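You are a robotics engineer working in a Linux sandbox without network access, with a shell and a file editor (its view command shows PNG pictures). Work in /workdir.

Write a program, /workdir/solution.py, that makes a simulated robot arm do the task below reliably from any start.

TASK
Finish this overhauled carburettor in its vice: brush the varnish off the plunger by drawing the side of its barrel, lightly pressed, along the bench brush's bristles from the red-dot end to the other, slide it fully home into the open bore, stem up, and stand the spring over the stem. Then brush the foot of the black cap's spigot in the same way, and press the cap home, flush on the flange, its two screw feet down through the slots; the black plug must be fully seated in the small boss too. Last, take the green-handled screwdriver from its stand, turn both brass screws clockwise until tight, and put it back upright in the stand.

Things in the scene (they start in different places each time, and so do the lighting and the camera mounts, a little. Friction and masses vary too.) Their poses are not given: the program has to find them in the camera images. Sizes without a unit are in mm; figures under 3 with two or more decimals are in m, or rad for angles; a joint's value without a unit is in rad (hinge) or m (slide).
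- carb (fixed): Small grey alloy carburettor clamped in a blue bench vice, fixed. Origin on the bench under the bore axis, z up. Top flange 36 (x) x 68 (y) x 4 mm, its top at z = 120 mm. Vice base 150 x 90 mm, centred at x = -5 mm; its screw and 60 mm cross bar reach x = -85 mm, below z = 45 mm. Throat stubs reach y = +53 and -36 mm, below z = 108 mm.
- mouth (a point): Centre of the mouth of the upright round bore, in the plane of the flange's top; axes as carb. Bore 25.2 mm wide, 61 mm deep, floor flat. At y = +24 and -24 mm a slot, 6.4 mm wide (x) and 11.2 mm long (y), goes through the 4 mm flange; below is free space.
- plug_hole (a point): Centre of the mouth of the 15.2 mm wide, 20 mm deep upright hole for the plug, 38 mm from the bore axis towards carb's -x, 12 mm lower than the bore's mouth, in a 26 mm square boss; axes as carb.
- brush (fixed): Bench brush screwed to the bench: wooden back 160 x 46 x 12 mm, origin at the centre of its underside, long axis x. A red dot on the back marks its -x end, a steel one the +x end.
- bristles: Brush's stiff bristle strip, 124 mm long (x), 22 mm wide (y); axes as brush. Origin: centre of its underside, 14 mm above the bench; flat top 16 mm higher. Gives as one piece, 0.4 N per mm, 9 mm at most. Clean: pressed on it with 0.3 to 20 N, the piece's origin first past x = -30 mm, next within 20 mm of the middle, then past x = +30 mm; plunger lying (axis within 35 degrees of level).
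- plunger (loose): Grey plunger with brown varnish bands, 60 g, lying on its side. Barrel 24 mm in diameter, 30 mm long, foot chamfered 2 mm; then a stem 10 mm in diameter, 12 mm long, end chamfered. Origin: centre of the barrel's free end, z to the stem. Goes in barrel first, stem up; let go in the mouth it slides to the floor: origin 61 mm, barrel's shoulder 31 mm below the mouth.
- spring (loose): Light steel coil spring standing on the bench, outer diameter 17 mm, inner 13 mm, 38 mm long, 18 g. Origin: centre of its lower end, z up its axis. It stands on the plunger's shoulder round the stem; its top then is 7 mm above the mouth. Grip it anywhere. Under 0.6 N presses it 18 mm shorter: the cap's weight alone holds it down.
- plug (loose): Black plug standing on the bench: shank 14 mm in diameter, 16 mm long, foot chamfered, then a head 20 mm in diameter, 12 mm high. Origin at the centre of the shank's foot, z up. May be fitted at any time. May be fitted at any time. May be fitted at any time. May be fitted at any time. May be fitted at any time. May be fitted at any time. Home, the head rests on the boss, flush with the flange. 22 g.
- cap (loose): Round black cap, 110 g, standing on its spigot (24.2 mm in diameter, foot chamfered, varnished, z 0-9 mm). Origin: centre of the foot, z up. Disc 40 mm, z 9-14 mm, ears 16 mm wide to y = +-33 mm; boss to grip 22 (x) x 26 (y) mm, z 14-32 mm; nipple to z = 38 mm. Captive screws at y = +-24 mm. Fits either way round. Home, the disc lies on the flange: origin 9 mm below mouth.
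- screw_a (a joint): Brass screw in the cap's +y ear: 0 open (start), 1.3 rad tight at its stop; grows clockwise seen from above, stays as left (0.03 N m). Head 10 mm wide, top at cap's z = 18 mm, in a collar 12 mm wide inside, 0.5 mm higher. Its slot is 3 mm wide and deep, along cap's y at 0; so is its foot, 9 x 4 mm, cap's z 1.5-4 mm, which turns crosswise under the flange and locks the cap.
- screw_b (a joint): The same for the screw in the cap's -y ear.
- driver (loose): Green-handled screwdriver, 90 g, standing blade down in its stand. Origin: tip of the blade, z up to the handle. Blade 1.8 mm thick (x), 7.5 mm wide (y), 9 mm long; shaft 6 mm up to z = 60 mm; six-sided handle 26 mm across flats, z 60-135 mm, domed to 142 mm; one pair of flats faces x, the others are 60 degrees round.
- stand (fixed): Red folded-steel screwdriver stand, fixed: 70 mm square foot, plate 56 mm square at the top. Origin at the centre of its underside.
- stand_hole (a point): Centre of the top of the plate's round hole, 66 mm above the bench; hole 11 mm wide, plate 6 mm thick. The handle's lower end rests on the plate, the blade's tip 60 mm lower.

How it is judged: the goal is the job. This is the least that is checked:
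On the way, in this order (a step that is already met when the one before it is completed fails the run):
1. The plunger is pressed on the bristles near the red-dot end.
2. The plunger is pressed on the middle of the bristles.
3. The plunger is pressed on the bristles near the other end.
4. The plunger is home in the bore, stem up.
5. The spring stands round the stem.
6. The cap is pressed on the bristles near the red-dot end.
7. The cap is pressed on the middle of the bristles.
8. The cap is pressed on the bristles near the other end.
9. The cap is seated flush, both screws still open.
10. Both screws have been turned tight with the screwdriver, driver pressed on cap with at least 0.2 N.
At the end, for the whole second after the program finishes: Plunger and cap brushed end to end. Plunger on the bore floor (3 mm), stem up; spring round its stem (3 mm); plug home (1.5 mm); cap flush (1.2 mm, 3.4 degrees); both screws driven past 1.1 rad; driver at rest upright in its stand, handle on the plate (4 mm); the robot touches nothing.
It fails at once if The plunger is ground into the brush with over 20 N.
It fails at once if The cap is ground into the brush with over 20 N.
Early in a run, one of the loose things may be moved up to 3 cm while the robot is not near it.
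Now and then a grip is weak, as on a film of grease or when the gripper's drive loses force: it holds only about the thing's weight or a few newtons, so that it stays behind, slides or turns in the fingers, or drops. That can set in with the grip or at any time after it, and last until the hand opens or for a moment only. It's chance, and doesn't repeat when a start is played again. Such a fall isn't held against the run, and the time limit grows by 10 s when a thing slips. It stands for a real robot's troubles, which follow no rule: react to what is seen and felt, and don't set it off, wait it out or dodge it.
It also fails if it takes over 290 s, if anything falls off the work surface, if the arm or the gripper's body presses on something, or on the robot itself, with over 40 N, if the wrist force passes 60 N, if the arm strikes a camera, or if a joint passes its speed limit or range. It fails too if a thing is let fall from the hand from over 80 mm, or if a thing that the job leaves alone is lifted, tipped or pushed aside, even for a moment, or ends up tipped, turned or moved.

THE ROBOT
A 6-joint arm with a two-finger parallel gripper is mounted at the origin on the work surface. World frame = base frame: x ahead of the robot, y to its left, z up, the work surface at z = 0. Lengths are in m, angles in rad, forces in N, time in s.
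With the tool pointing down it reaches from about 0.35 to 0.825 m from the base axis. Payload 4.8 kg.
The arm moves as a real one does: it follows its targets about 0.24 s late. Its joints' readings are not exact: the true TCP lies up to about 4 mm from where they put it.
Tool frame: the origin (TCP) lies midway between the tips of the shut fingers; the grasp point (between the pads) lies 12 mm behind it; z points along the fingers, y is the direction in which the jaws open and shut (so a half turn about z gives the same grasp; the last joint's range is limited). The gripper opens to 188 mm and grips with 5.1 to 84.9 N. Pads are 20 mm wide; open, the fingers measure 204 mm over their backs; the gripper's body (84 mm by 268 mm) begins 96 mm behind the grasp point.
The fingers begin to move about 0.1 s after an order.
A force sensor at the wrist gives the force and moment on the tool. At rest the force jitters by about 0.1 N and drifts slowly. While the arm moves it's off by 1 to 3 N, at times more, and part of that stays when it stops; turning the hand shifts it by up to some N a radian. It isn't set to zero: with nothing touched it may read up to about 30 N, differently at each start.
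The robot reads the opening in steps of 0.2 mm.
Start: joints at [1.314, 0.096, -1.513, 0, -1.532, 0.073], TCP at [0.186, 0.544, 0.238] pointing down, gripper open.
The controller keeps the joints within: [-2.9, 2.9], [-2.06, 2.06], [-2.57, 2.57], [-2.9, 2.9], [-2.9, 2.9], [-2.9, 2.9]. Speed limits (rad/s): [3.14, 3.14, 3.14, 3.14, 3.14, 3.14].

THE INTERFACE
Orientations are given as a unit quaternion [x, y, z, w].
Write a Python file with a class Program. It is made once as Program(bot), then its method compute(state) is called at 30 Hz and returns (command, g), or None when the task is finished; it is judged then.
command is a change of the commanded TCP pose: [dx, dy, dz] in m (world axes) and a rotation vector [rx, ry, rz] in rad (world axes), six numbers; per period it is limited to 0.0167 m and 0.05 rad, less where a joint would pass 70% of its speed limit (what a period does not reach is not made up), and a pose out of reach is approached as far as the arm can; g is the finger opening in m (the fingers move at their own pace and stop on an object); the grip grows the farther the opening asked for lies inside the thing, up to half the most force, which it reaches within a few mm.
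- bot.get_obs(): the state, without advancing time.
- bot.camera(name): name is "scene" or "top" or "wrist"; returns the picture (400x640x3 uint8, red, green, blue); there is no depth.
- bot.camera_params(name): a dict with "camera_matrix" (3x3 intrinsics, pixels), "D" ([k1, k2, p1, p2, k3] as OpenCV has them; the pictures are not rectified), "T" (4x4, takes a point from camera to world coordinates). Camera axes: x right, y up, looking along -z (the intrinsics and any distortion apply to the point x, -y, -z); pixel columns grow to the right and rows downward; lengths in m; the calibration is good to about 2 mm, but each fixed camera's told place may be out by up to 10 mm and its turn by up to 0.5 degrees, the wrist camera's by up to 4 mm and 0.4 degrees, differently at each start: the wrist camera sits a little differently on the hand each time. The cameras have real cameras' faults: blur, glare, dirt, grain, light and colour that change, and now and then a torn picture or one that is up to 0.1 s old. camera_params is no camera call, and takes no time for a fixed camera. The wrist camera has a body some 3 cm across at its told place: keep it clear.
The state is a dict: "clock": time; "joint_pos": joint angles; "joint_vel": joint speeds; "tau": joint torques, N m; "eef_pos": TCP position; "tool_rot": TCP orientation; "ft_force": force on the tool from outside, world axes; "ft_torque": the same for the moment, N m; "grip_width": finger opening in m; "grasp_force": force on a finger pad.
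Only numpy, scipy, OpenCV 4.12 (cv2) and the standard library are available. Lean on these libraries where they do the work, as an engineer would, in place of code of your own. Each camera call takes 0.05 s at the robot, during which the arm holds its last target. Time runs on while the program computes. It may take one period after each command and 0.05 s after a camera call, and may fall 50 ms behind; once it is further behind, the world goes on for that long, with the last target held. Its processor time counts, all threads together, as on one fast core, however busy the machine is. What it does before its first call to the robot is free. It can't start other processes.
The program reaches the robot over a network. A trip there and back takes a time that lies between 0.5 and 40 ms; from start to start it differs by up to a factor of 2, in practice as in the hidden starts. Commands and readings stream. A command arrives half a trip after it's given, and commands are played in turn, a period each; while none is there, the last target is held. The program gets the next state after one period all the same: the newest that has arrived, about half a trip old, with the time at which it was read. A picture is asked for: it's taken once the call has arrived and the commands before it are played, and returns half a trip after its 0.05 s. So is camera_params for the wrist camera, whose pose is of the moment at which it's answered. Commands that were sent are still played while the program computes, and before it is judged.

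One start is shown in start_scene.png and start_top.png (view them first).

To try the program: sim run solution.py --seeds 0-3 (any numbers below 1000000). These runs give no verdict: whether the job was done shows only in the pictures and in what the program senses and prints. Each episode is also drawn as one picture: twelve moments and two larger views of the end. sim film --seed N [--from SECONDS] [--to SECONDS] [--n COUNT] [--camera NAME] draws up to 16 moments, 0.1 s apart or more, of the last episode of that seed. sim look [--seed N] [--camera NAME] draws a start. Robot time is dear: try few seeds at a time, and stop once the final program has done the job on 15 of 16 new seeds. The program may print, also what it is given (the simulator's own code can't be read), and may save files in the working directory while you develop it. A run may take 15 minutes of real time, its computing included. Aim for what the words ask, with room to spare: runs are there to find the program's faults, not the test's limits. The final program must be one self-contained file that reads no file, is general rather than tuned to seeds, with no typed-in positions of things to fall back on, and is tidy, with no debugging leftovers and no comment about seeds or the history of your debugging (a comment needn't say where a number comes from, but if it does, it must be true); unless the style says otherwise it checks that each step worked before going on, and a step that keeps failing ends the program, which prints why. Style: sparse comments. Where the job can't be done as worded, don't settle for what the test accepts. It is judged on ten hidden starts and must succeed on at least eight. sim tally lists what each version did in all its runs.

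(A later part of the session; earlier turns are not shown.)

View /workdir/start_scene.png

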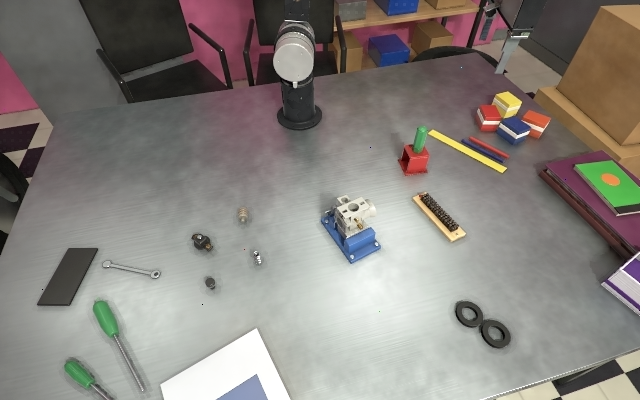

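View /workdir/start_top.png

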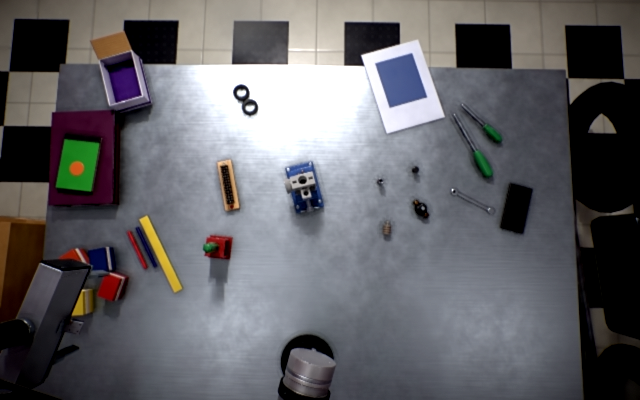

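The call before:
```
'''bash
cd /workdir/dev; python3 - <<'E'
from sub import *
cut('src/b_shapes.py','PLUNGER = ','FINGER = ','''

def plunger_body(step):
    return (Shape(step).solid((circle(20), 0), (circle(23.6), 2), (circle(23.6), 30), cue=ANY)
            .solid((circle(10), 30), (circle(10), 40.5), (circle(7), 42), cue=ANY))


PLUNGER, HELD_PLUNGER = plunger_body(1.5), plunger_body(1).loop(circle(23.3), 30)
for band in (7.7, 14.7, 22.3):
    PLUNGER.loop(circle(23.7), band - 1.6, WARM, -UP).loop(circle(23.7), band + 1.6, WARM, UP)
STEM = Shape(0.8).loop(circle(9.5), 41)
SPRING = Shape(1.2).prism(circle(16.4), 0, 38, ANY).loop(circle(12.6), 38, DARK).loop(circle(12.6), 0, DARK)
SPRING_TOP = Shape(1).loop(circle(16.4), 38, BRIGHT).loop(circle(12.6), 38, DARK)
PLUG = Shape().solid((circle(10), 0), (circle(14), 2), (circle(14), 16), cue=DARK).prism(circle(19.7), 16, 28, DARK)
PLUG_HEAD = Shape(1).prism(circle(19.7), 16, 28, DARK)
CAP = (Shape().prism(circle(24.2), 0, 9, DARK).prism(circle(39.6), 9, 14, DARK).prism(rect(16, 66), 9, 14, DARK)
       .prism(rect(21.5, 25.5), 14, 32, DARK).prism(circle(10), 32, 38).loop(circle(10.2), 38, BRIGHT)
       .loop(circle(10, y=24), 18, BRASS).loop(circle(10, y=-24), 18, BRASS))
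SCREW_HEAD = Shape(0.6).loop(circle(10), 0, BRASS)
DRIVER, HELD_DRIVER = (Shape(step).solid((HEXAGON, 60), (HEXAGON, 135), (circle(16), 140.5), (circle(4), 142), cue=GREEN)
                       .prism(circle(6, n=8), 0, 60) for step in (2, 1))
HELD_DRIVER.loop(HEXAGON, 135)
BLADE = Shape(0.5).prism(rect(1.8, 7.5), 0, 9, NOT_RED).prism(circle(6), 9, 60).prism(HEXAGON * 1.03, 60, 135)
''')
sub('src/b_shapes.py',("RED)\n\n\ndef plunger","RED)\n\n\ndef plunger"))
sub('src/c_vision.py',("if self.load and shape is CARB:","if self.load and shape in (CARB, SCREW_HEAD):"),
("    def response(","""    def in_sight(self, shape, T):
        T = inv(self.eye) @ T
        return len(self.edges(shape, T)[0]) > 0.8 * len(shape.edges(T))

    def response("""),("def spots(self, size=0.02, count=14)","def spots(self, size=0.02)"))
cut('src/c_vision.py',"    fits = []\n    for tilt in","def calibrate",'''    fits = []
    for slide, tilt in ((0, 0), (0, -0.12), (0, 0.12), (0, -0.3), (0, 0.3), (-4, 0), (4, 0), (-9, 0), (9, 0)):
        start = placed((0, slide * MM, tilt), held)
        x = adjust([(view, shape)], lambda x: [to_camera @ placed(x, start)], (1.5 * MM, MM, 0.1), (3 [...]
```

```text
seed 3: stopped at 257.72 s: the arm or the gripper's body pressed on something with over 40 N (gripper body/arm wrist3 on driver_c0) (257.72 s, 8.32 s of it while the program computed)
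  peaks (forces smoothed over 0.04 s; joint_speed as a share of its limit): {'wrist_N': 40.04, 'joint_speed': 0.52}
  printed:
    key 4c8b
    121 s, the screws: the grip on the driver is weak
    158 s, the screws: the driver has moved in the fingers
    179 s, the screws: the driver has moved in the fingers
    202 s, the screws: the driver has moved in the fingers
    218 s, the screws: the grip on the driver is weak
seed 4: ran (290.54 s, 10.76 s of it while the program computed)
  peaks (forces smoothed over 0.04 s; joint_speed as a share of its limit): {'wrist_N': 33.27, 'joint_speed': 0.55}
  printed:
    key 6b24
    55 s, the spring: the spring has moved in the fingers
    117 s, the plug: the plug has moved in the fingers
    186 s, the screws: a screw does not come tight
    235 s, the screws: a screw does not come tight
    268 s, the screws: the driver has moved in the fingers
    TIMEOUT
seed 5: ran (290.54 s, 8.56 s of it while the program computed)
  peaks (forces smoothed over 0.04 s; joint_speed as a share of its limit): {'wrist_N': 12.17, 'joint_speed': 0.54}
  printed:
    key 46ed
    158 s, the screws: a screw does not come tight
    198 s, the screws: the blade does not find the slot
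    250 s, the screws: a screw does not come tight
    TIMEOUT
seed 6: ran (290.82 s, 8.28 s of it while the program computed)
  peaks (forces smoothed over 0.04 s; joint_speed as a share of its limit): {'wrist_N': 11.69, 'joint_speed': 0.52}
  printed:
    key 7014
    78 s, the cap: the cap has moved in the fingers
    175 s, the screws: a screw does not come tight
    226 s, the screws: a screw does not come tight
    278 s, the screws: a screw does not come tight
    TIMEOUT
4 run
== 4c8b
13.0 v8 calib [0.689 0.698 0.687 0.669] <[506.99 -11.75   2.16] y0.065 z1.00> <[  72.99  -14.61 -199.67] y-4.710 z0.97>
19.0 v10 first plunger [[0.569 <[ 375.38 -219.21   13.86] y-0.479 z0.00>]]
20.6 v11 second plunger 0.546 <[ 375.44 -219.25   13.86] y-0.476 z0.00>
24.6 v11 grip plunger 0.0228 42.5 [-0.21  0.    0.13]
25.8 v12 hold plunger 0.608 0.601 0.119 [ 0.09  0.   -0.29] 0.00508 42.4
30.5 v13 hold plunger 0.733 0.736 0.22 [-0.09 -0.    0.35] 0.00262 42.4
32.0 v13 brush 1.48 0.00121
36.7 v14 hold plunger 0.819 0.821 0.208 [-0.04 -0.    0.3 ] 0.00118 42.5
36.7 v14 brushed 1.82
40.7 v15 hold plunger 0.599 0.663 0.588 [-0.47 -0.   -0.31] 0.035 42.4
40.7 v15 carb 0.769 [ 0.1  -0.66 -0.1 ]
43.3 v15 seat 0 False
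43.3 v15 insert plunger (0, 0) 0.000568 [ 0.08 -0.16]
47.3 v17 stem 0.731 [-1.4   0.19] [0.53 0.51 0.49 0.46 0.41 0.34 0.29 0.25 0.21 0.18 0.18 0.16 0.16 0.2 0.2 0.22 0.22 0.26 0.25 0.24]
49.5 v18 first spring [[0.759 <[ 483.7  -365.06    2.16] y-0.072 z1.00>]]
51.0 v19 second spring 0.634 <[ 483.85 -364.65    2.16] y-0.217 z1.00>
54.2 v19 grip spring 0.0156 42.4 [-0.27  0.   -0.03]
55.4 v20 hold spring 0.493 0.569 0.829 [-0.87 -0.    0.03] 0.035 42.4
58.4 v21 hold spring 0.395 0.569 1.44 [-0.79 -0.   -0.05] 0.0523 42.4
61.5 v21 seat 0 False
61.5 v21 insert spring (0, 0) 0.00121 [ 0.15 -0.15]
64.9 v23 inspect spring [[0.838 [ 0.08 -0.48 -3.22]] [0.832 [ 0.12 -0.45 -2.67]] [0.629 [ 0.11 -0.15  1.99]]] -0.00477
67.2 v24 first cap [[0.792 <[ 546.86 -191.19    2.16] y-4.123 z1.00>]]
68.7 v25 second cap 0.718 <[ 546.88 -191.02    2.16] y-4.124 z1.00>
72.0 v25 grip cap 0.0217 42.4 [-0.22  0.   -0.01]
73.2 v26 hold cap 0.57 0.626 0.852 [-0.    1.22 -0.72] 0.0337 42.4
77.1 v27 hold cap 0.751 0.752 0.196 [-0.    0.12 -0.57] 0.00597 42.4
78.7 v27 brush 1.28 0.00115
83.4 v28 hold cap 0.705 0.702 0.0691 [-0.    0.12 -0.26] 0.000193 42.4
83.4 v28 brushed 2.2
86.3 v29 hold cap 0.69 0.711 0.431 [-0.    0.67 -0.57] 0.0163 42.4
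90.5 v29 seat 11.3 True
90.5 v29 insert cap (0, 0) -0.000306 [ 0.69 -0.03]
93.7 v31 inspect cap [[0.735 [ 0.8  -0.42 -1.61]] [0.734 [ 0.79 -0.4  -1.45]] [0.731 [ 0.78 -0.37 -1.27]]] -0.00118
95.9 v32 first plug [[0.678 <[ 586.93 -316.71    2.16] y-0.022 z1.00>]]
97.3 v33 second plug 0.664 <[ 587.   -316.79    2.16] y-0.020 z1.00>
100.5 v33 grip plug 0.0188 42.4 [-0.18  0.   -0.03]
101.7 v34 hold plug 0.616 0.628 0.377 [-0.62 -0.   -0.35] 0.0332 42.4
105.4 v35 hold plug 0.616 0.673 0.913 [-3.21 -0.   -3.56] 0.0718 42.4
109.5 v35 seat 11.7 True
109.5 v35 insert plug (0, 0) -0.00084 [-0.01 -0.13]
112.9 v37 inspect plug [[0.559 [-0.41  0.13  0.02]] [0.559 [0.05 0.55 5.37]] [0.563 [ 0.04  0.68 12.46]]] 0.00423
114.9 v38 first driver [[0.929 <[377.45 267.75   8.16] y0.598 z1.00>]]
116.5 v39 second driver 0.839 <[377.45 267.85   8.16] y0.603 z1.00>
120.2 v39 grip driver 0.0257 42.4 [ 0.08  0.   -0.04]
121.3 v40 hold driver 0.347 0.584 0.95 [ 1.82  1.05 -0.12] 0.018 10.7
** 121 s, the screws: the grip on the driver is weak
124.4 v41 hold driver 0.305 0.558 4.06 [3.59 2.07 3.92] 0.0307 10.7
129.6 v41 seat 10.9 True
129.6 v41 insert driver (0, 0) -0.000771 [ 0.71 -0.08]
132.0 v42 first driver [[0.895 <[377.48 266.17   8.16] y0.308 z1.00>]]
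133.6 v43 second driver 0.802 <[377.45 266.23   8.16] y0.298 z1.00>
137.3 v43 grip driver 0.0257 42.4 [-0.06  0.   -0.06]
138.6 v44 hold driver 0.488 0.626 3.81 [2.09 1.21 4.03] 0.0179 42.4
140.7 v45 blade [0.641 0.477 0.213]
143.8 v46 hold driver 0.432 0.543 4.02 [2.69 1.55 3.64] 0.0253 42.4
143.8 v46 screw 0.952 [-0.06  0.6  -0.  ] 0.0133
149.2 v46 slot 0 5.77 0.00301 [-0.15  0.13]
152.8 v46 turn [[0.15 0.02 0 0.28 0.16] [0.3 0.1 0 0.18 0.16] [0.45 0.23 0 -0.26 0.16] [0.6 0.38 0 0.07 0.19] [0.75 0.52 0 0.09 0.19] [0.9 0.67 0 0.52 0.2] [1.05 0.82 0 -0.4 0.2] [1.2 0.97 0 -0.58 0.19] [1.35 1.12 0 0.25 0.2] [1.5 1.27 0 0.59 0.2] [1.57 1.41 0 0.37 0.19] [1.63 1.51 0 0.28 0.18] [1.7 1.59 0 -0.24 0.18] [1.77 1.66 0 0.29 0.18] [1.83 1.73 0 0.59 0.19] [1.9 1.79 0 0.33 0.18] [1.97 1.86 0 -0.01 0.2] [2.03 1.93 0 0.16 0.2] [2.1 1.99 0 0.28 0.2] [2.17 2.06 0 0.17 0.22] [2.23 2.13 0 0.31 0.21] [2.3 2.19 0 -0.34 0.22]]
154.7 v47 hold driver 0.473 0.508 0.565 [-0.53 -0.31  0.16] 0.00729 42.4
154.7 v47 screw 0.937 [-0.06  1.07 -0.  ] 1.3
157.4 v48 hold driver 0.43 0.593 4.52 [2.99 1.73 3.83] 0.0294 42.4
** 158 s, the screws: the driver has moved in the fingers
159.9 v49 hold driver 0.613 0.701 26.2 [15.04  8.68  2.45] 0.273 42.4
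164.2 v49 seat 0 False
164.2 v49 insert driver (0, 0) 0.00276 [-0.16 -0.48]
166.9 v50 first driver [[0.898 <[375.62 266.12   8.16] y0.041 z1.00>]]
168.4 v51 second driver 0.809 <[375.59 266.26   8.16] y0.092 z1.00>
172.2 v51 grip driver 0.0257 42.4 [-0.09  0.    0.01]
173.3 v52 hold driver 0.462 0.593 3.68 [2.77 1.6  3.68] 0.0239 42.4
175.4 v53 blade [0.613 0.386 0.283]
178.6 v54 hold driver 0.382 0.568 2.97 [ 0.41  0.24 -3.63] 0.00714 42.4
** 179 s, the screws: the driver has moved in the fingers
182.4 v55 hold driver 0.52 0.581 9.22 [4.65 2.68 0.55] 0.084 42.4
187.6 v55 seat 4.77 False
187.6 v55 insert driver (0, 0) -0.00366 [0.08 0.11]
190.2 v56 first driver [[0.893 <[377.68 267.86   8.16] y0.067 z1.00>]]
191.7 v57 second driver 0.802 <[377.68 267.91   8.16] y0.048 z1.00>
195.5 v57 grip driver 0.0257 42.4 [-0.1   0.    0.02]
196.6 v58 hold driver 0.514 0.615 3.89 [2.35 1.35 3.7 ] 0.0219 42.4
198.7 v59 blade [0.703 0.44 0.332]
201.9 v60 hold driver 0.43 0.605 4.58 [3.03 1.75 3.76] 0.0304 42.4
** 202 s, the screws: the driver has moved in the fingers
204.4 v61 hold driver 0.658 0.702 26.3 [15.45  8.92  2.52] 0.278 42.4
208.7 v61 seat 0 False
208.7 v61 insert driver (0, 0) 0.00285 [-0.04 -0.4 ]
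211.3 v62 first driver [[0.882 <[375.81 266.3    8.16] y0.055 z1.00>]]
212.9 v63 second driver 0.825 <[375.73 266.38   8.16] y0.133 z1.00>
216.6 v63 grip driver 0.0257 42.6 [-0.08  0.    0.02]
217.8 v64 hold driver 0.196 0.623 12.4 [11.08  6.4   0.67] 0.149 9.43
** 218 s, the screws: the grip on the driver is weak
220.8 v65 hold driver 0.49 0.532 1.64 [-0.96 -0.55 -0.3 ] 0.0168 9.43
226.2 v65 seat 6.18 False
226.2 v65 insert driver (0, 0) 0.0515 [1.36 1.06]
228.6 v66 first driver [[0.0507 <[378.51 231.04   8.16] y0.024 z1.00>]]
232.4 v68 first driver [[0.516 <[476.86 363.17   2.16] y0.958 z1.00>] [0.579 <[406.24 331.67  15.16] y0.417 z0.00>]]
233.9 v69 second driver 0.551 <[408.54 332.34  15.16] y0.421 z0.00>
237.6 v69 grip driver 0.0285 42.4 [-0.01  0.    0.05]
238.8 v70 hold driver 0.677 0.706 0.766 [0.03 0.   1.45] 0.00372 42.4
242.7 v71 hold driver 0.601 0.637 0.563 [-0.03 -0.    1.8 ] 0.00649 42.4
247.9 v71 seat 9.75 False
247.9 v71 insert driver (0, 0) -0.00181 [0.97 1.39]
251.2 v72 first driver [[0.899 <[378.1  269.07   8.16] y0.439 z1.00>]]
252.6 v73 second driver 0.803 <[378.04 268.96   8.16] y0.418 z1.00>
== 6b24
13.0 v8 calib [0.712 0.718 0.673 0.699] <[562.76  14.43   2.32] y-0.335 z1.00> <[  72.12  -13.78 -204.46] y-4.707 z0.97>
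19.5 v10 first plunger [[0.551 <[ 411.4  -189.74   14.02] y-0.136 z0.00>]]
21.0 v11 second plunger 0.537 <[ 411.5  -189.73   14.02] y-0.134 z0.00>
25.1 v11 grip plunger 0.0228 42.4 [-0.21  0.    0.16]
26.3 v12 hold plunger 0.672 0.673 0.264 [ 0.18  0.   -0.05] 0.000794 42.4
30.7 v13 hold plunger 0.717 0.717 0.171 [-0.05 -0.    0.36] 0.000566 42.4
32.3 v13 brush 1.55 0.00121
36.9 v14 hold plunger 0.806 0.803 0.177 [-0.06 -0.    0.28] 0.00154 42.4
36.9 v14 brushed 1.9
41.0 v15 hold plunger 0.627 0.704 0.579 [-0.39 -0.   -0.45] 0.0354 42.4
41.0 v15 carb 0.725 [ 0.21 -0.53 -0.03]
43.6 v15 seat 0 False
43.6 v15 insert plunger (0, 0) 0.000408 [-0.02 -0.18]
47.6 v17 stem 0.845 [-0.97 -0.02] [0.67 0.64 0.59 0.52 0.44 0.37 0.33 0.29 0.25 0.23 0.21 0.18 0.18 0.18 0.23 0.27 0.3 0.34 0.37 0.39]
49.4 v18 first spring [[0.659 <[ 575.22 -192.08    2.32] y-0.101 z1.00>]]
50.9 v19 second spring 0.609 <[ 575.33 -191.79    2.32] y0.058 z1.00>
54.0 v19 grip spring 0.0156 42.4 [-0.19  0.   -0.05]
55.2 v20 hold spring 0.398 0.553 3.31 [-5.2  -0.   -0.02] 0.153 42.4
** 55 s, the spring: the spring has moved in the fingers
59.5 v21 first spring [[0.785 <[ 575.15 -192.35    2.32] y-0.016 z1.00>] [0.504 <[ 580.68 -192.26   10.52] y-3.086 z0.00>]]
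61.1 v22 second spring 0.616 <[ 575.25 -192.17    2.32] y-0.210 z1.00>
64.3 v22 grip spring 0.0156 42.4 [-0.27  0.   -0.05]
65.5 v23 hold spring 0.405 0.542 3.3 [-5.12 -0.   -0.06] 0.151 42.4
68.1 v24 hold spring 0.336 0.479 2.86 [-4.97 -0.    0.13] 0.132 42.4
71.3 v24 seat 0 False
71.3 v24 insert spring (0, 0) 0.0012 [ 0.16 -0.2 ]
74.7 v26 inspect spring [[0.835 [-0.03 -0.09 -2.5 ]] [0.83 [ 0.   -0.05 -2.  ]] [0.809 [ 0.03 -0.01 -1.05]]] -0.00424
77.0 v27 first cap [[0.73 <[ 597.36 -335.55    2.32] y0.340 z1.00>]]
78.5 v28 second cap 0.728 <[ 597.34 -335.62    2.32] y0.341 z1.00>
81.8 v28 grip cap 0.0217 42.4 [-0.41  0.   -0.02]
83.0 v29 hold cap 0.714 0.739 0.35 [-0.    0.59 -0.64] 0.0132 42.4
87.8 v30 hold cap 0.629 0.634 0.335 [ 0.   -0.03 -0.16] 0.0081 42.4
89.3 v30 brush 1.34 0.00119
94.0 v31 hold cap 0.665 0.699 0.39 [-0.    0.58 -0.46] 0.0224 42.4
94.0 v31 brushed 1.92
97.0 v32 hold cap 0.674 0.694 0.143 [-0.    0.25 -0.51] 0.00838 42.4
101.4 v32 seat 11 True
101.4 v32 insert cap (0, 0) -0.000492 [ 0.55 -0.16]
104.7 v34 inspect cap [[0.753 [ 0.49 -0.26 -1.59]] [0.753 [ 0.48 -0.24 -1.37]] [0.749 [ 0.47 -0.21 -1.14]]] -0.000574
106.9 v35 first plug [[0.651 <[ 471.3  -367.6     2.32] y0.031 z1.00>]]
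108.4 v36 second plug 0.693 <[ 471.31 -367.8     2.32] y0.063 z1.00>
111.6 v36 grip plug 0.0188 42.4 [-0.07  0.   -0.02]
112.8 v37 hold plug 0.699 0.739 0.839 [-3.01 -0.   -3.65] 0.0706 42.4
116.7 v38 hold plug 0.199 0.596 2.97 [-2.74 -0.   -4.16] 0.141 42.4
** 117 s, the plug: the plug has moved in the fingers
124.3 v39 first plug [[0.657 <[ 471.49 -367.41    2.32] y-0.010 z1.00>] [0.389 <[ 449.88 -369.82   12.02] y0.045 z0.00>]]
125.8 v40 second plug 0.677 <[ 471.54 -367.49    2.32] y0.076 z1.00>
129.0 v40 grip plug 0.0188 42.5 [-0.18  0.   -0.04]
130.2 v41 hold plug 0.674 0.731 0.868 [-3.14 -0.   -3.63] 0.0719 42.5
134.1 v42 hold plug 0.585 0.634 0.82 [-3.12 -0.    0.04] 0.123 42.5
138.1 v42 seat 10.3 True
138.1 v42 insert plug (0, 0) -0.000323 [-0.08 -0.21]
141.4 v44 inspect plug [[0.514 [-0.78  0.17 -0.76]] [0.519 [-0.56  0.24  0.96]] [0.329 [-2.26  0.56 10.22]]] 0.00478
143.4 v45 first driver [[0.876 <[383.82 294.1    8.32] y-0.185 z1.00>]]
144.9 v46 second driver 0.826 <[383.98 294.28   8.32] y-0.174 z1.00>
148.7 v46 grip driver 0.0257 42.4 [-0.11  0.   -0.08]
149.9 v47 hold driver 0.483 0.583 26.2 [15.83  9.14  2.73] 0.28 42.4
151.9 v48 blade [0.901 0.495 0.16]
155.2 v49 hold driver 0.511 0.558 26.1 [16.06  9.27  2.7 ] 0.282 42.4
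155.2 v49 screw 0.952 [-0.19  0.65  0.  ] 0.0298
159.3 v49 slot 0 5.96 0.0028 [0.04 0.27]
163.0 v49 turn [[0.15 0.02 0 0.24 0.15] [0.3 0.11 -0 -0.23 0.15] [0.45 0.24 -0 -0.29 0.16] [0.6 0.38 0 -0.37 0.18] [0.75 0.53 0 0.09 0.2] [0.9 0.68 0 -0.01 0.2] [1.05 0.83 0 0.19 0.19] [1.2 0.98 0 -0.51 0.2] [1.35 1.13 0 -0.8 0.19] [1.5 1.28 0 -0.19 0.2] [1.57 1.42 0 -0.21 0.2] [1.63 1.52 0 0.04 0.18] [1.7 1.6 0 -0.18 0.18] [1.77 1.67 0 -0.27 0.19] [1.83 1.73 0 -0.23 0.18] [1.9 1.8 0 -0.37 0.19] [1.97 1.87 0 -0.08 0.19] [2.03 1.93 0 0.02 0.21] [2.1 2 0 0.39 0.21] [2.17 2.07 0 0.45 0.22] [2.23 2.13 0 0.75 0.23] [2.3 2.2 0 0.51 0.24]]
164.9 v50 hold driver 0.512 0.541 0.499 [-0.19 -0.11 -0.05] 0.00388 42.4
164.9 v50 screw 0.954 [-0.46  0.49  0.  ] 1.39
167.6 v51 hold driver 0.523 0.577 26.4 [16.08  9.28  2.73] 0.285 42.4
167.6 v51 screw 0.931 [-0.45  0.45 -0.  ] 1.28
171.7 v51 slot 0 5.83 0.00277 [0.04 0.14]
174.0 v51 turn [[0.09 0 -0.01 0.08 0.15] [0.24 0.06 0 0.43 0.16] [0.32 0.18 0 -0.29 0.15] [0.39 0.28 -0.06 1.04 0.16] [0.46 0.36 -0.08 0.73 0.16] [0.52 0.42 -0.07 1 0.17] [0.59 0.49 -0.07 0.91 0.18] [0.66 0.56 -0.08 0.95 0.18] [0.72 0.63 -0.1 1.38 0.19] [0.79 0.69 -0.09 0.43 0.18] [0.86 0.76 -0.09 0.51 0.19] [0.92 0.83 -0.08 0.07 0.18] [0.99 0.89 -0.09 0.3 0.18] [1.06 0.96 -0.11 -0.23 0.19]]
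175.9 v52 hold driver 0.527 0.546 0.579 [-0.18 -0.1  -0.1 ] 0.0039 42.4
175.9 v52 screw 0.942 [-0.47  0.03 -0.  ] 1.37
178.6 v53 hold driver 0.493 0.526 3.55 [2.38 1.37 3.76] 0.0235 42.4
178.6 v53 screw 0.913 [-0.61  0.06 -0.  ] 1.33
181.4 v53 slot 0 5.72 0.00276 [ 0.06 -0.06]
183.7 v53 turn [[0.09 0 0 0.18 0.16] [0.24 0.06 -0.1 1.44 0.16] [0.32 0.18 -0.11 1.46 0.16] [0.39 0.28 -0.11 1.83 0.15] [0.46 0.35 -0.12 2.05 0.16] [0.52 0.42 -0.11 1.7 0.17] [0.59 0.49 -0.1 2.01 0.18] [0.66 0.56 -0.11 1.32 0.19] [0.72 0.63 -0.11 1.79 0.18] [0.79 0.69 -0.12 1.39 0.17] [0.86 0.76 -0.11 0.48 0.19] [0.92 0.83 -0.1 1.19 0.18] [0.99 0.89 -0.12 0.81 0.19] [1.06 0.96 -0.1 0.62 0.17]]
185.6 v54 hold driver 0.475 0.519 0.72 [-0.84 -0.49  0.05] 0.00971 42.4
185.6 v54 screw 0.93 [-0.99  0.04  0.  ] 1.35
** 186 s, the screws: a screw does not come tight
189.5 v55 hold driver 0.559 0.598 4.09 [2.75 1.59 3.81] 0.0291 42.4
194.6 v55 seat 11.4 True
194.6 v55 insert driver (0, 0) -4.17e-05 [0.11 0.23]
197.2 v56 first driver [[0.937 <[383.73 294.56   8.32] y0.881 z1.00>]]
198.7 v57 second driver 0.836 <[383.8  294.54   8.32] y0.872 z1.00>
202.4 v57 grip driver 0.0257 42.4 [-0.05  0.    0.03]
< truncated lines 227-347 >
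...77 0.000294 [ 0.84 -0.45]
190.4 v53 slot -0.9 6.16 0.000351 [0.57 0.95]
192.7 v53 slot 1.8 6.77 -0.00207 [ 1.37 -1.57]
197.6 v53 slot -1.8 -0.22 -0.000265 [-0.99  2.54]
** 198 s, the screws: the blade does not find the slot
201.2 v54 hold driver 0.211 0.584 1.33 [ 2.3   1.33 -0.27] 0.0227 42.4
208.4 v54 seat 10.3 False
208.4 v54 insert driver (0, 0) 0.00238 [0.22 0.12]
211.1 v55 first driver [[0.879 <[342.82 321.93   8.16] y0.891 z1.00>]]
212.5 v56 second driver 0.782 <[342.85 321.88   8.16] y0.859 z1.00>
216.2 v56 grip driver 0.0257 42.4 [-0.17  0.    0.37]
217.4 v57 hold driver 0.522 0.643 3.57 [ 2.68 -1.55  4.05] 0.0248 42.4
219.4 v58 blade [0.468 0.166 0.77]
222.7 v59 hold driver 0.514 0.564 25.7 [16.51  9.53  2.81] 0.284 42.4
222.7 v59 screw 0.925 [-1.83  1.48  0.  ] 1.24
225.6 v59 slot 0 6.05 0.0028 [0.1  0.06]
227.8 v59 turn [[0.09 0 -0.01 0.14 0.16] [0.24 0.06 -0.01 0.26 0.16] [0.32 0.17 0 0.27 0.15] [0.39 0.27 0 0.15 0.17] [0.46 0.35 0 0.39 0.16] [0.52 0.42 -0 -0.59 0.18] [0.59 0.48 0 -0.42 0.18] [0.66 0.55 0 -0.06 0.2] [0.72 0.62 0 0.14 0.2] [0.79 0.68 0 0.35 0.22] [0.86 0.75 0 -0.11 0.21] [0.92 0.82 0 0.48 0.22] [0.99 0.88 0 -0.63 0.22] [1.06 0.95 0 0.18 0.21]]
229.8 v60 hold driver 0.377 0.488 3.72 [2.31 1.33 3.82] 0.0241 42.4
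229.8 v60 screw 0.94 [-1.68  0.33  0.  ] 1.25
232.5 v61 hold driver 0.517 0.559 1.26 [1.05 0.61 0.05] 0.00499 42.4
232.5 v61 screw 0.942 [-1.73  0.27  0.  ] 1.28
235.3 v61 slot 0 5.12 0.00275 [0.04 0.02]
237.6 v61 turn [[0.09 0 -0.01 -0 0.16] [0.24 0.06 -0.01 -0.15 0.16] [0.32 0.18 -0 -0.12 0.14] [0.39 0.28 -0.01 -0.08 0.15] [0.46 0.36 0 -0.07 0.16] [0.52 0.43 -0.01 -0.1 0.18] [0.59 0.49 0 0.25 0.19] [0.66 0.56 0 0.58 0.19] [0.72 0.63 -0.01 0.15 0.2] [0.79 0.69 -0 0.67 0.2] [0.86 0.76 -0 0.3 0.22] [0.92 0.83 0 0.08 0.23] [0.99 0.89 0 -0.1 0.22] [1.06 0.96 0 -0.78 0.23]]
239.8 v62 hold driver 0.423 0.452 1.35 [-0.4  -0.23  0.03] 0.00993 42.4
239.8 v62 screw 0.952 [-0.14  0.19  0.  ] 1.24
242.5 v63 hold driver 0.524 0.572 25.8 [16.57  9.57  2.8 ] 0.286 42.4
242.5 v63 screw 0.925 [-0.07  0.08  0.  ] 1.29
245.4 v63 slot 0 5.59 0.00276 [0.08 0.11]
247.7 v63 turn [[0.12 0.01 0 -0.37 0.17] [0.27 0.08 0 -0.7 0.16] [0.34 0.2 0 -0.32 0.15] [0.4 0.29 0 -0.47 0.16] [0.47 0.37 0 -0.16 0.16] [0.54 0.44 0 -0.23 0.17] [0.6 0.5 0 0.21 0.17] [0.67 0.57 0 -1.17 0.16] [0.74 0.64 0 -0.94 0.18] [0.8 0.71 0 -1.01 0.19] [0.87 0.77 0 -1.2 0.18] [0.94 0.84 0 -1.51 0.18] [1 0.91 0 -1.2 0.17] [1.07 0.97 -0.01 -1.27 0.18]]
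249.6 v64 hold driver 0.395 0.491 3.63 [2.06 1.19 3.92] 0.0211 42.4
249.6 v64 screw 0.939 [-0.42  0.15  0.  ] 1.28
** 250 s, the screws: a screw does not come tight
253.5 v65 hold driver 0.551 0.592 1.22 [ 0.97  0.56 -0.06] 0.00479 42.4
258.6 v65 seat 11.7 True
258.6 v65 insert driver (0, 0) -5.29e-05 [0.37 0.11]
261.3 v66 first driver [[0.908 <[342.83 321.07   8.16] y0.091 z1.00>]]
262.7 v67 second driver 0.86 <[343.05 321.24   8.16] y0.038 z1.00>
266.5 v67 grip driver 0.0257 42.4 [-0.03  0.    0.36]
267.6 v68 hold driver 0.554 0.575 3.26 [ 2.44 -1.41  3.72] 0.0218 42.4
269.6 v69 blade [0.42 0.247 0.554]
272.8 v70 hold driver 0.508 0.551 3.35 [2.63 1.52 3.81] 0.0232 42.4
272.8 v70 screw 0.95 [-0.48  0.26  0.  ] 1.26
275.7 v70 slot 0 5.06 0.00272 [0.12 0.03]
277.9 v70 turn [[0.09 0 -0.02 -0.06 0.16] [0.24 0.06 -0.02 0.3 0.16] [0.32 0.18 -0.01 -0.15 0.15] [0.39 0.28 -0.02 0.08 0.15] [0.46 0.35 -0.03 -0.4 0.16] [0.52 0.42 -0.01 -0.17 0.17] [0.59 0.48 -0 0.19 0.18] [0.66 0.55 -0.02 0.53 0.18] [0.72 0.62 -0.01 0 0.19] [0.79 0.68 -0.01 0.09 0.21] [0.86 0.75 0 -0.01 0.21] [0.92 0.82 -0.01 0.63 0.21] [0.99 0.88 0 0.5 0.22] [1.06 0.95 0 -0.53 0.23]]
279.9 v71 hold driver 0.39 0.491 3.85 [1.92 1.11 3.96] 0.02 42.4
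279.9 v71 screw 0.934 [-1.11  0.14  0.  ] 1.3
282.6 v72 hold driver 0.521 0.557 3.18 [2.53 1.46 3.79] 0.0216 42.4
282.6 v72 screw 0.951 [-1.07  0.05  0.  ] 1.26
285.4 v72 slot 0 5.03 0.00274 [ 0.12 -0.23]
287.7 v72 turn [[0.09 0 0 -0.19 0.16] [0.24 0.06 0 0.08 0.16] [0.32 0.18 -0.01 -0.16 0.15] [0.39 0.28 -0 0.24 0.15] [0.46 0.36 0 -0.31 0.16] [0.52 0.42 0 0.6 0.16] [0.59 0.49 0 -0.17 0.18] [0.66 0.56 0 -0.26 0.19] [0.72 0.63 0 0.18 0.2] [0.79 0.69 0 0.05 0.19] [0.86 0.76 0 -0.52 0.22] [0.92 0.83 0 -0.15 0.22] [0.99 0.89 0 -0.24 0.22] [1.06 0.96 0 0.44 0.22]]
** TIMEOUT
== 7014
13.2 v8 calib [0.701 0.658 0.652 0.636] <[536.3  -1.4   1.6] y-0.099 z1.00> <[  73.25  -15.74 -198.56] y-4.709 z0.97>
18.5 v10 first plunger [[0.546 <[ 369.92 -251.46   13.3 ] y-0.316 z0.00>]]
20.1 v11 second plunger 0.518 <[ 369.88 -251.47   13.3 ] y-0.316 z0.00>
24.1 v11 grip plunger 0.0228 42.4 [-0.19  0.    0.17]
25.4 v12 hold plunger 0.741 0.75 0.615 [-0.23 -0.   -0.32] 0.000364 42.4
30.2 v13 hold plunger 0.679 0.706 0.626 [ 1.3   0.   -0.04] 0.047 42.4
31.8 v13 brush 1.14 0.00124
36.4 v14 hold plunger 0.736 0.738 0.0761 [ 0.17  0.   -0.33] 0.000138 42.4
36.4 v14 brushed 2.47
40.5 v15 hold plunger 0.651 0.73 1.37 [-2.33 -0.   -0.43] 0.103 42.4
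40.5 v15 carb 0.785 [ 0.29 -0.52  0.17]
43.3 v15 seat 0 False
43.3 v15 insert plunger (0, 0) 0.000675 [ 0.16 -0.18]
47.2 v17 stem 0.637 [-1.26 -0.38] [0.65 0.62 0.57 0.52 0.49 0.42 0.37 0.35 0.36 0.39 0.43 0.47 0.47 0.45 0.39 0.34 0.28 0.26 0.25 0.23]
49.1 v18 first spring [[0.48 <[ 570.98 -227.84    1.6 ] y-0.043 z1.00>]]
50.6 v19 second spring 0.446 <[ 570.13 -225.29    1.6 ] y0.171 z1.00>
53.9 v19 grip spring 0.0158 42.4 [-0.29  0.   -0.  ]
55.0 v20 hold spring 0.453 0.467 3.31 [-5.45 -0.    0.05] 0.144 42.4
58.0 v21 hold spring 0.514 0.534 0.221 [0.36 0.   0.06] 0.01 42.4
61.1 v21 seat 0 False
61.1 v21 insert spring (0, 0) 0.00121 [-0.02 -0.21]
64.4 v23 inspect spring [[0.831 [-0.33  0.55 -2.15]] [0.83 [-0.3   0.56 -1.69]] [0.508 [-0.28  0.87  6.03]]] -0.00136
67.5 v24 first cap [[0.838 <[ 591.32 -326.78    1.6 ] y-3.576 z1.00>]]
69.0 v25 second cap 0.784 <[ 591.38 -326.78    1.6 ] y-3.577 z1.00>
72.3 v25 grip cap 0.0217 42.4 [ 0.02  0.   -0.01]
73.5 v26 hold cap 0.73 0.742 0.215 [ 0.   -0.21  0.08] 0.00605 42.4
77.3 v27 hold cap 0.339 0.538 2.75 [ 0.   -0.71 -4.53] 0.0468 42.4
** 78 s, the cap: the cap has moved in the fingers
85.5 v28 first cap [[0.845 <[ 591.68 -326.24    1.6 ] y-3.580 z1.00>]]
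87.1 v29 second cap 0.779 <[ 591.72 -326.25    1.6 ] y-3.581 z1.00>
90.4 v29 grip cap 0.0217 42.4 [-0.17  0.   -0.04]
91.6 v30 hold cap 0.719 0.726 0.287 [ 0.   -0.24  0.05] 0.00447 42.4
95.5 v31 hold cap 0.575 0.591 0.484 [ 0.   -0.62 -0.23] 0.0291 42.4
97.1 v31 brush 0.836 0.0012
101.7 v32 hold cap 0.724 0.745 0.418 [ 0.   -0.61 -0.47] 0.0248 42.4
101.7 v32 brushed 2.71
104.9 v33 hold cap 0.731 0.733 0.0579 [ 0.   -0.11 -0.24] 0.00177 42.4
109.2 v33 seat 10.8 True
109.2 v33 insert cap (0, 0) -0.000593 [ 0.5  -0.31]
112.5 v35 inspect cap [[0.756 [ 0.43 -0.42 -0.41]] [0.753 [ 0.44 -0.44 -0.26]] [0.752 [ 0.45 -0.46 -0.04]]] 0.000708
115.5 v36 first plug [[0.664 <[ 480.53 -366.01    1.6 ] y-0.016 z1.00>]]
116.9 v37 second plug 0.68 <[ 480.02 -365.85    1.6 ] y0.045 z1.00>
120.1 v37 grip plug 0.0188 42.5 [-0.35  0.   -0.05]
121.3 v38 hold plug 0.745 0.748 0.641 [ 0.22  0.   -0.08] 0.00669 42.5
125.1 v39 hold plug 0.702 0.688 0.156 [-0.17 -0.    0.06] 0.0135 42.5
129.2 v39 seat 11.5 True
129.2 v39 insert plug (0, 0) -0.000479 [-0.18 -0.26]
132.5 v41 inspect plug [[0.533 [-0.74 -0.28 -1.48]] [0.514 [-0.18  0.14  1.47]] [0.361 [-1.9  -0.33 11.34]]] 0.00466
134.6 v42 first driver [[0.851 <[374.58 268.49   7.6 ] y0.744 z1.00>]]
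136.1 v43 second driver 0.811 <[374.78 268.6    7.6 ] y0.712 z1.00>
139.9 v43 grip driver 0.0257 42.4 [-0.01  0.   -0.08]
141.0 v44 hold driver 0.578 0.607 13.3 [7.   4.04 0.68] 0.123 42.4
143.1 v45 blade [0.706 0.371 0.332]
146.3 v46 hold driver 0.496 0.546 0.74 [ 0.44  0.26 -1.02] 0.00589 42.4
146.3 v46 screw 0.89 [-0.08 -0.28  0.  ] 0.0077
149.1 v46 slot 0 6.02 0.00281 [ 0.1  -0.05]
152.8 v46 turn [[0.15 0.01 0 -0.05 0.17] [0.3 0.1 -0.01 0.03 0.17] [0.45 0.23 -0.01 -0.38 0.16] [0.6 0.38 -0.01 0.08 0.17] [0.75 0.53 0 -0.3 0.2] [0.9 0.68 -0.01 -0.03 0.2] [1.05 0.83 -0 0.5 0.2] [1.2 0.98 0 -0.43 0.2] [1.35 1.13 0 -0.44 0.2] [1.5 1.28 0 -0.08 0.21] [1.57 1.42 0 -0.19 0.19] [1.63 1.52 0 -0.09 0.19] [1.7 1.59 -0 0.44 0.19] [1.77 1.66 -0 0.33 0.19] [1.83 1.73 0 -0.17 0.2] [1.9 1.8 0 0.18 0.18] [1.97 1.86 0 0.39 0.2] [2.03 1.93 0 -0.76 0.2] [2.1 2 0 0.04 0.21] [2.17 2.06 0 -0.03 0.22] [2.23 2.13 0 -0.01 0.23] [2.3 2.2 0 -0.13 0.22]]
154.7 v47 hold driver 0.549 0.569 0.57 [-1.   -0.58  0.51] 0.00978 42.4
154.7 v47 screw 0.906 [-0.15 -0.06  0.  ] 1.38
157.4 v48 hold driver 0.489 0.496 2.05 [-0.61 -0.35 -4.31] 0.0054 42.4
157.4 v48 screw 0.92 [-0.31 -0.32  0.  ] 1.36
160.5 v48 slot 0 5.8 0.0028 [ 0.16 -0.17]
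162.8 v48 turn [[0.09 0 -0.01 0.22 0.15] [0.24 0.06 -0 -0.35 0.17] [0.32 0.18 -0 0.06 0.15] [0.39 0.28 0 -0.11 0.15] [0.46 0.35 0 0.37 0.17] [0.52 0.42 0 -0.37 0.18] [0.59 0.49 0 0.15 0.19] [0.66 0.56 0 0.24 0.19] [0.72 0.62 -0.01 0.49 0.2] [0.79 0.69 0 0.02 0.21] [0.86 0.76 0 0.09 0.22] [0.92 0.82 0 0.51 0.22] [0.99 0.89 0 0.38 0.23] [1.06 0.96 0 -0.18 0.23]]
164.7 v49 hold driver 0.5 0.517 0.392 [ 0.53  0.3  -0.08] 0.0039 42.4
164.7 v49 screw 0.888 [-0.99  0.19  0.  ] 1.27
167.5 v50 hold driver 0.525 0.514 0.626 [ 0.33  0.19 -0.51] 0.00287 42.4
167.5 v50 screw 0.915 [-1.19  0.09  0.  ] 1.3
170.3 v50 slot 0 5.9 0.00281 [0.15 0.1 ]
172.6 v50 turn [[0.09 0 -0 -0.07 0.16] [0.24 0.06 0 -0.29 0.15] [0.32 0.18 0 0.39 0.16] [0.39 0.28 0 0.32 0.16] [0.46 0.35 0 0.18 0.18] [0.52 0.42 0 0.12 0.18] [0.59 0.49 0 -0.25 0.19] [0.66 0.56 0 0.2 0.2] [0.72 0.62 0 0.33 0.2] [0.79 0.69 0 -0.22 0.21] [0.86 0.76 0 0.31 0.23] [0.92 0.82 0 0.24 0.23] [0.99 0.89 0 0.46 0.22] [1.06 0.96 -0.01 -0.15 0.23]]
174.4 v51 hold driver 0.545 0.541 0.166 [-0.24 -0.14  0.25] 0.00319 42.4
174.4 v51 screw 0.913 [-0.89  0.41  0.  ] 1.34
** 175 s, the screws: a screw does not come tight
178.3 v52 hold driver 0.586 0.602 2.2 [-0.34 -0.19 -4.34] 0.00734 42.4
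183.4 v52 seat 11 True
183.4 v52 insert driver (0, 0) 4.35e-06 [ 0.2 -0.1]
186.1 v53 first driver [[0.918 <[374.55 268.41   7.6 ] y0.151 z1.00>]]
187.5 v54 second driver 0.824 <[374.53 268.44   7.6 ] y0.175 z1.00>
191.3 v54 grip driver 0.0257 42.5 [-0.31  0.   -0.05]
192.4 v55 hold driver 0.466 0.56 1.46 [-0.53  0.3   0.04] 0.0112 42.5
194.4 v56 blade [0.394 0.218 0.757]
197.6 v57 hold driver 0.452 0.481 1.45 [ 0.58  0.34 -0.08] 0.000144 42.5
197.6 v57 screw 0.922 [-1.02  0.13  0.  ] 1.32
200.4 v57 slot 0 6.15 0.00286 [ 0.15 -0.08]
202.7 v57 turn [[0.09 0 -0.01 -0.08 0.15] [0.24 0.06 -0.01 -0.23 0.17] [0.32 0.17 -0 -0.38 0.15] [0.39 0.27 -0 -0.56 0.16] [0.46 0.35 -0 -0.08 0.16] [0.52 0.42 -0.01 -0.04 0.16] [0.59 0.48 0 0.14 0.18] [0.66 0.55 0 -0.35 0.17] [0.72 0.62 0 -0.92 0.19] [0.79 0.68 0 -1.03 0.18] [0.86 0.75 0 -1.61 0.18] [0.92 0.82 0 -1.81 0.18] [0.99 0.88 0 -1.65 0.2] [1.06 0.95 0 -1.79 0.2]]
204.6 v58 hold driver 0.543 0.537 0.313 [-0.09 -0.05  0.5 ] 0.00398 42.5
204.6 v58 screw 0.899 [0.68 0.44 0.  ] 1.37
207.4 v59 hold driver 0.487 0.521 1.28 [0.38 0.22 0.21] 0.00228 42.4
207.4 v59 screw 0.905 [0.3  0.29 0.  ] 1.35
212.4 v59 slot 0 6.2 0.0029 [0.02 0.23]
214.7 v59 turn [[0.09 0 -0 0.15 0.15] [0.24 0.06 0 0.19 0.16] [0.32 0.18 0 0.31 0.15] [0.39 0.28 0 -0.11 0.16] [0.46 0.35 0 -0.22 0.16] [0.52 0.42 0 -0.04 0.17] [0.59 0.49 0 -0.18 0.18] [0.66 0.56 0 0.12 0.18] [0.72 0.62 0 0.17 0.2] [0.79 0.69 0 0.7 0.21] [0.86 0.76 0 -0.37 0.21] [0.92 0.82 0 0.3 0.23] [0.99 0.89 0 0.14 0.23] [1.06 0.96 0 0.35 0.22]]
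216.6 v60 hold driver 0.494 0.548 0.92 [-0.63 -0.37  0.14] 0.00984 42.5
216.6 v60 screw 0.916 [-0.86  0.27  0.  ] 1.36
219.3 v61 hold driver 0.514 0.559 1.43 [ 0.41  0.24 -0.27] 0.000674 42.5
219.3 v61 screw 0.927 [-1.    0.14  0.  ] 1.34
222.1 v61 slot 0 5.84 0.00287 [0.01 0.1 ]
224.3 v61 turn [[0.09 0 0 0.05 0.16] [0.24 0.06 0 0.4 0.17] [0.32 0.18 0 0.17 0.16] [0.39 0.28 0 0.7 0.16] [0.46 0.35 0 -0.38 0.16] [0.52 0.42 0 0.42 0.18] [0.59 0.49 0 0.39 0.17] [0.66 0.56 0 0.11 0.19] [0.72 0.62 0 0.67 0.19] [0.79 0.69 0 -0.2 0.21] [0.86 0.76 -0.04 1.7 0.21] [0.92 0.83 -0.03 0.35 0.18] [0.99 0.89 -0.01 0.02 0.19] [1.06 0.96 -0.01 0.27 0.18]]
226.3 v62 hold driver 0.514 0.563 1 [-0.52 -0.3   0.11] 0.0094 42.5
226.3 v62 screw 0.891 [-0.26  0.31  0.  ] 1.31
** 226 s, the screws: a screw does not come tight
230.1 v63 hold driver 0.52 0.58 3 [-0.33 -0.19 -4.39] 0.00351 42.4
235.2 v63 seat 9.88 True
235.2 v63 insert driver (0, 0) -7.45e-05 [0.07 0.15]
237.8 v64 first driver [[0.913 <[374.57 269.18   7.6 ] y0.176 z1.00>]]
239.3 v65 second driver 0.796 <[374.55 269.16   7.6 ] y0.183 z1.00>
243.1 v65 grip driver 0.0257 42.4 [0.06 0.   0.01]
244.2 v66 hold driver 0.575 0.614 1.17 [-0.38  0.22  0.07] 0.00868 42.4
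246.2 v67 blade [0.466 0.198 0.645]
249.3 v68 hold driver 0.537 0.571 0.769 [0.2  0.12 0.46] 0.00297 42.4
249.3 v68 screw 0.923 [-0.33 -0.07  0.  ] 1.34
252.1 v68 slot 0 5.85 0.00283 [-0.02  0.09]
254.4 v68 turn [[0.09 0 -0.01 0.04 0.17] [0.24 0.06 0 0.18 0.17] [0.32 0.17 0 -0.44 0.15] [0.39 0.27 0 -0.11 0.15] [0.46 0.35 0 0.38 0.16] [0.52 0.42 0 0.5 0.17] [0.59 0.48 -0 0.34 0.2] [0.66 0.55 0 0.16 0.19] [0.72 0.62 0 0.61 0.2] [0.79 0.68 0 0.32 0.21] [0.86 0.75 0 0.01 0.21] [0.92 0.82 0 0.16 0.22] [0.99 0.88 0 -0.09 0.22] [1.06 0.95 0 -0.24 0.22]]
256.3 v69 hold driver 0.513 0.538 0.592 [-0.41 -0.24  0.75] 0.00866 42.4
256.3 v69 screw 0.917 [-0.63  0.23  0.  ] 1.34
259.0 v70 hold driver 0.508 0.513 0.816 [-0.06 -0.03  0.32] 0.00516 42.4
259.0 v70 screw 0.918 [-0.83  0.03  0.  ] 1.33
263.3 v70 slot 0 6.04 0.00281 [ 0.01 -0.22]
265.6 v70 turn [[0.09 0 -0.03 -0.01 0.15] [0.24 0.06 -0.01 -0.1 0.17] [0.32 0.18 -0.02 -0.06 0.16] [0.39 0.28 -0.02 -0.22 0.15] [0.46 0.35 0 -0.07 0.16] [0.52 0.42 0 0.11 0.18] [0.59 0.49 -0.02 -0.15 0.18] [0.66 0.56 -0 -0.4 0.2] [0.72 0.62 -0.01 -0.16 0.21] [0.79 0.69 -0.01 -0.55 0.21] [0.86 0.76 0 -0.05 0.2] [0.92 0.82 -0.02 -0.24 0.22] [0.99 0.89 -0.01 0.18 0.23] [1.06 0.96 -0 -0.24 0.22]]
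267.6 v71 hold driver 0.555 0.531 0.808 [0.31 0.18 0.52] 0.00229 42.4
267.6 v71 screw 0.891 [0.58 0.46 0.  ] 1.3
270.4 v72 hold driver 0.511 0.513 0.937 [0.17 0.1  0.25] 0.00317 42.4
270.4 v72 screw 0.895 [0.34 0.21 0.  ] 1.34
273.2 v72 slot 0 6.05 0.00281 [ 0.01 -0.04]
275.5 v72 turn [[0.09 0 -0.03 -0.15 0.16] [0.24 0.06 -0.03 0.22 0.16] [0.32 0.18 -0.02 -0.04 0.15] [0.39 0.28 -0.03 -0.44 0.16] [0.46 0.35 -0.01 0.02 0.16] [0.52 0.42 -0.02 0.1 0.17] [0.59 0.49 -0.01 -0.05 0.18] [0.66 0.56 -0 0.02 0.19] [0.72 0.62 -0.02 0.11 0.2] [0.79 0.69 -0.02 -0.23 0.2] [0.86 0.76 -0.01 0.42 0.22] [0.92 0.82 -0.02 0.17 0.21] [0.99 0.89 -0.01 0.15 0.23] [1.06 0.96 -0.01 -0.27 0.24]]
277.4 v73 hold driver 0.51 0.585 0.885 [-0.66 -0.38  0.33] 0.0105 42.4
277.4 v73 screw 0.907 [-0.87  0.22  0.  ] 1.31
** 278 s, the screws: a screw does not come tight
281.3 v74 hold driver 0.565 0.62 1.61 [ 0.2   0.11 -0.12] 0.00404 42.4
286.4 v74 seat 10.3 True
286.4 v74 insert driver (0, 0) -5.13e-05 [ 0.18 -0.11]
289.0 v75 first driver [[0.892 <[374.29 268.68   7.6 ] y0.160 z1.00>]]
** TIMEOUT

real	10m48.915s
user	0m0.077s
sys	0m0.036s
```

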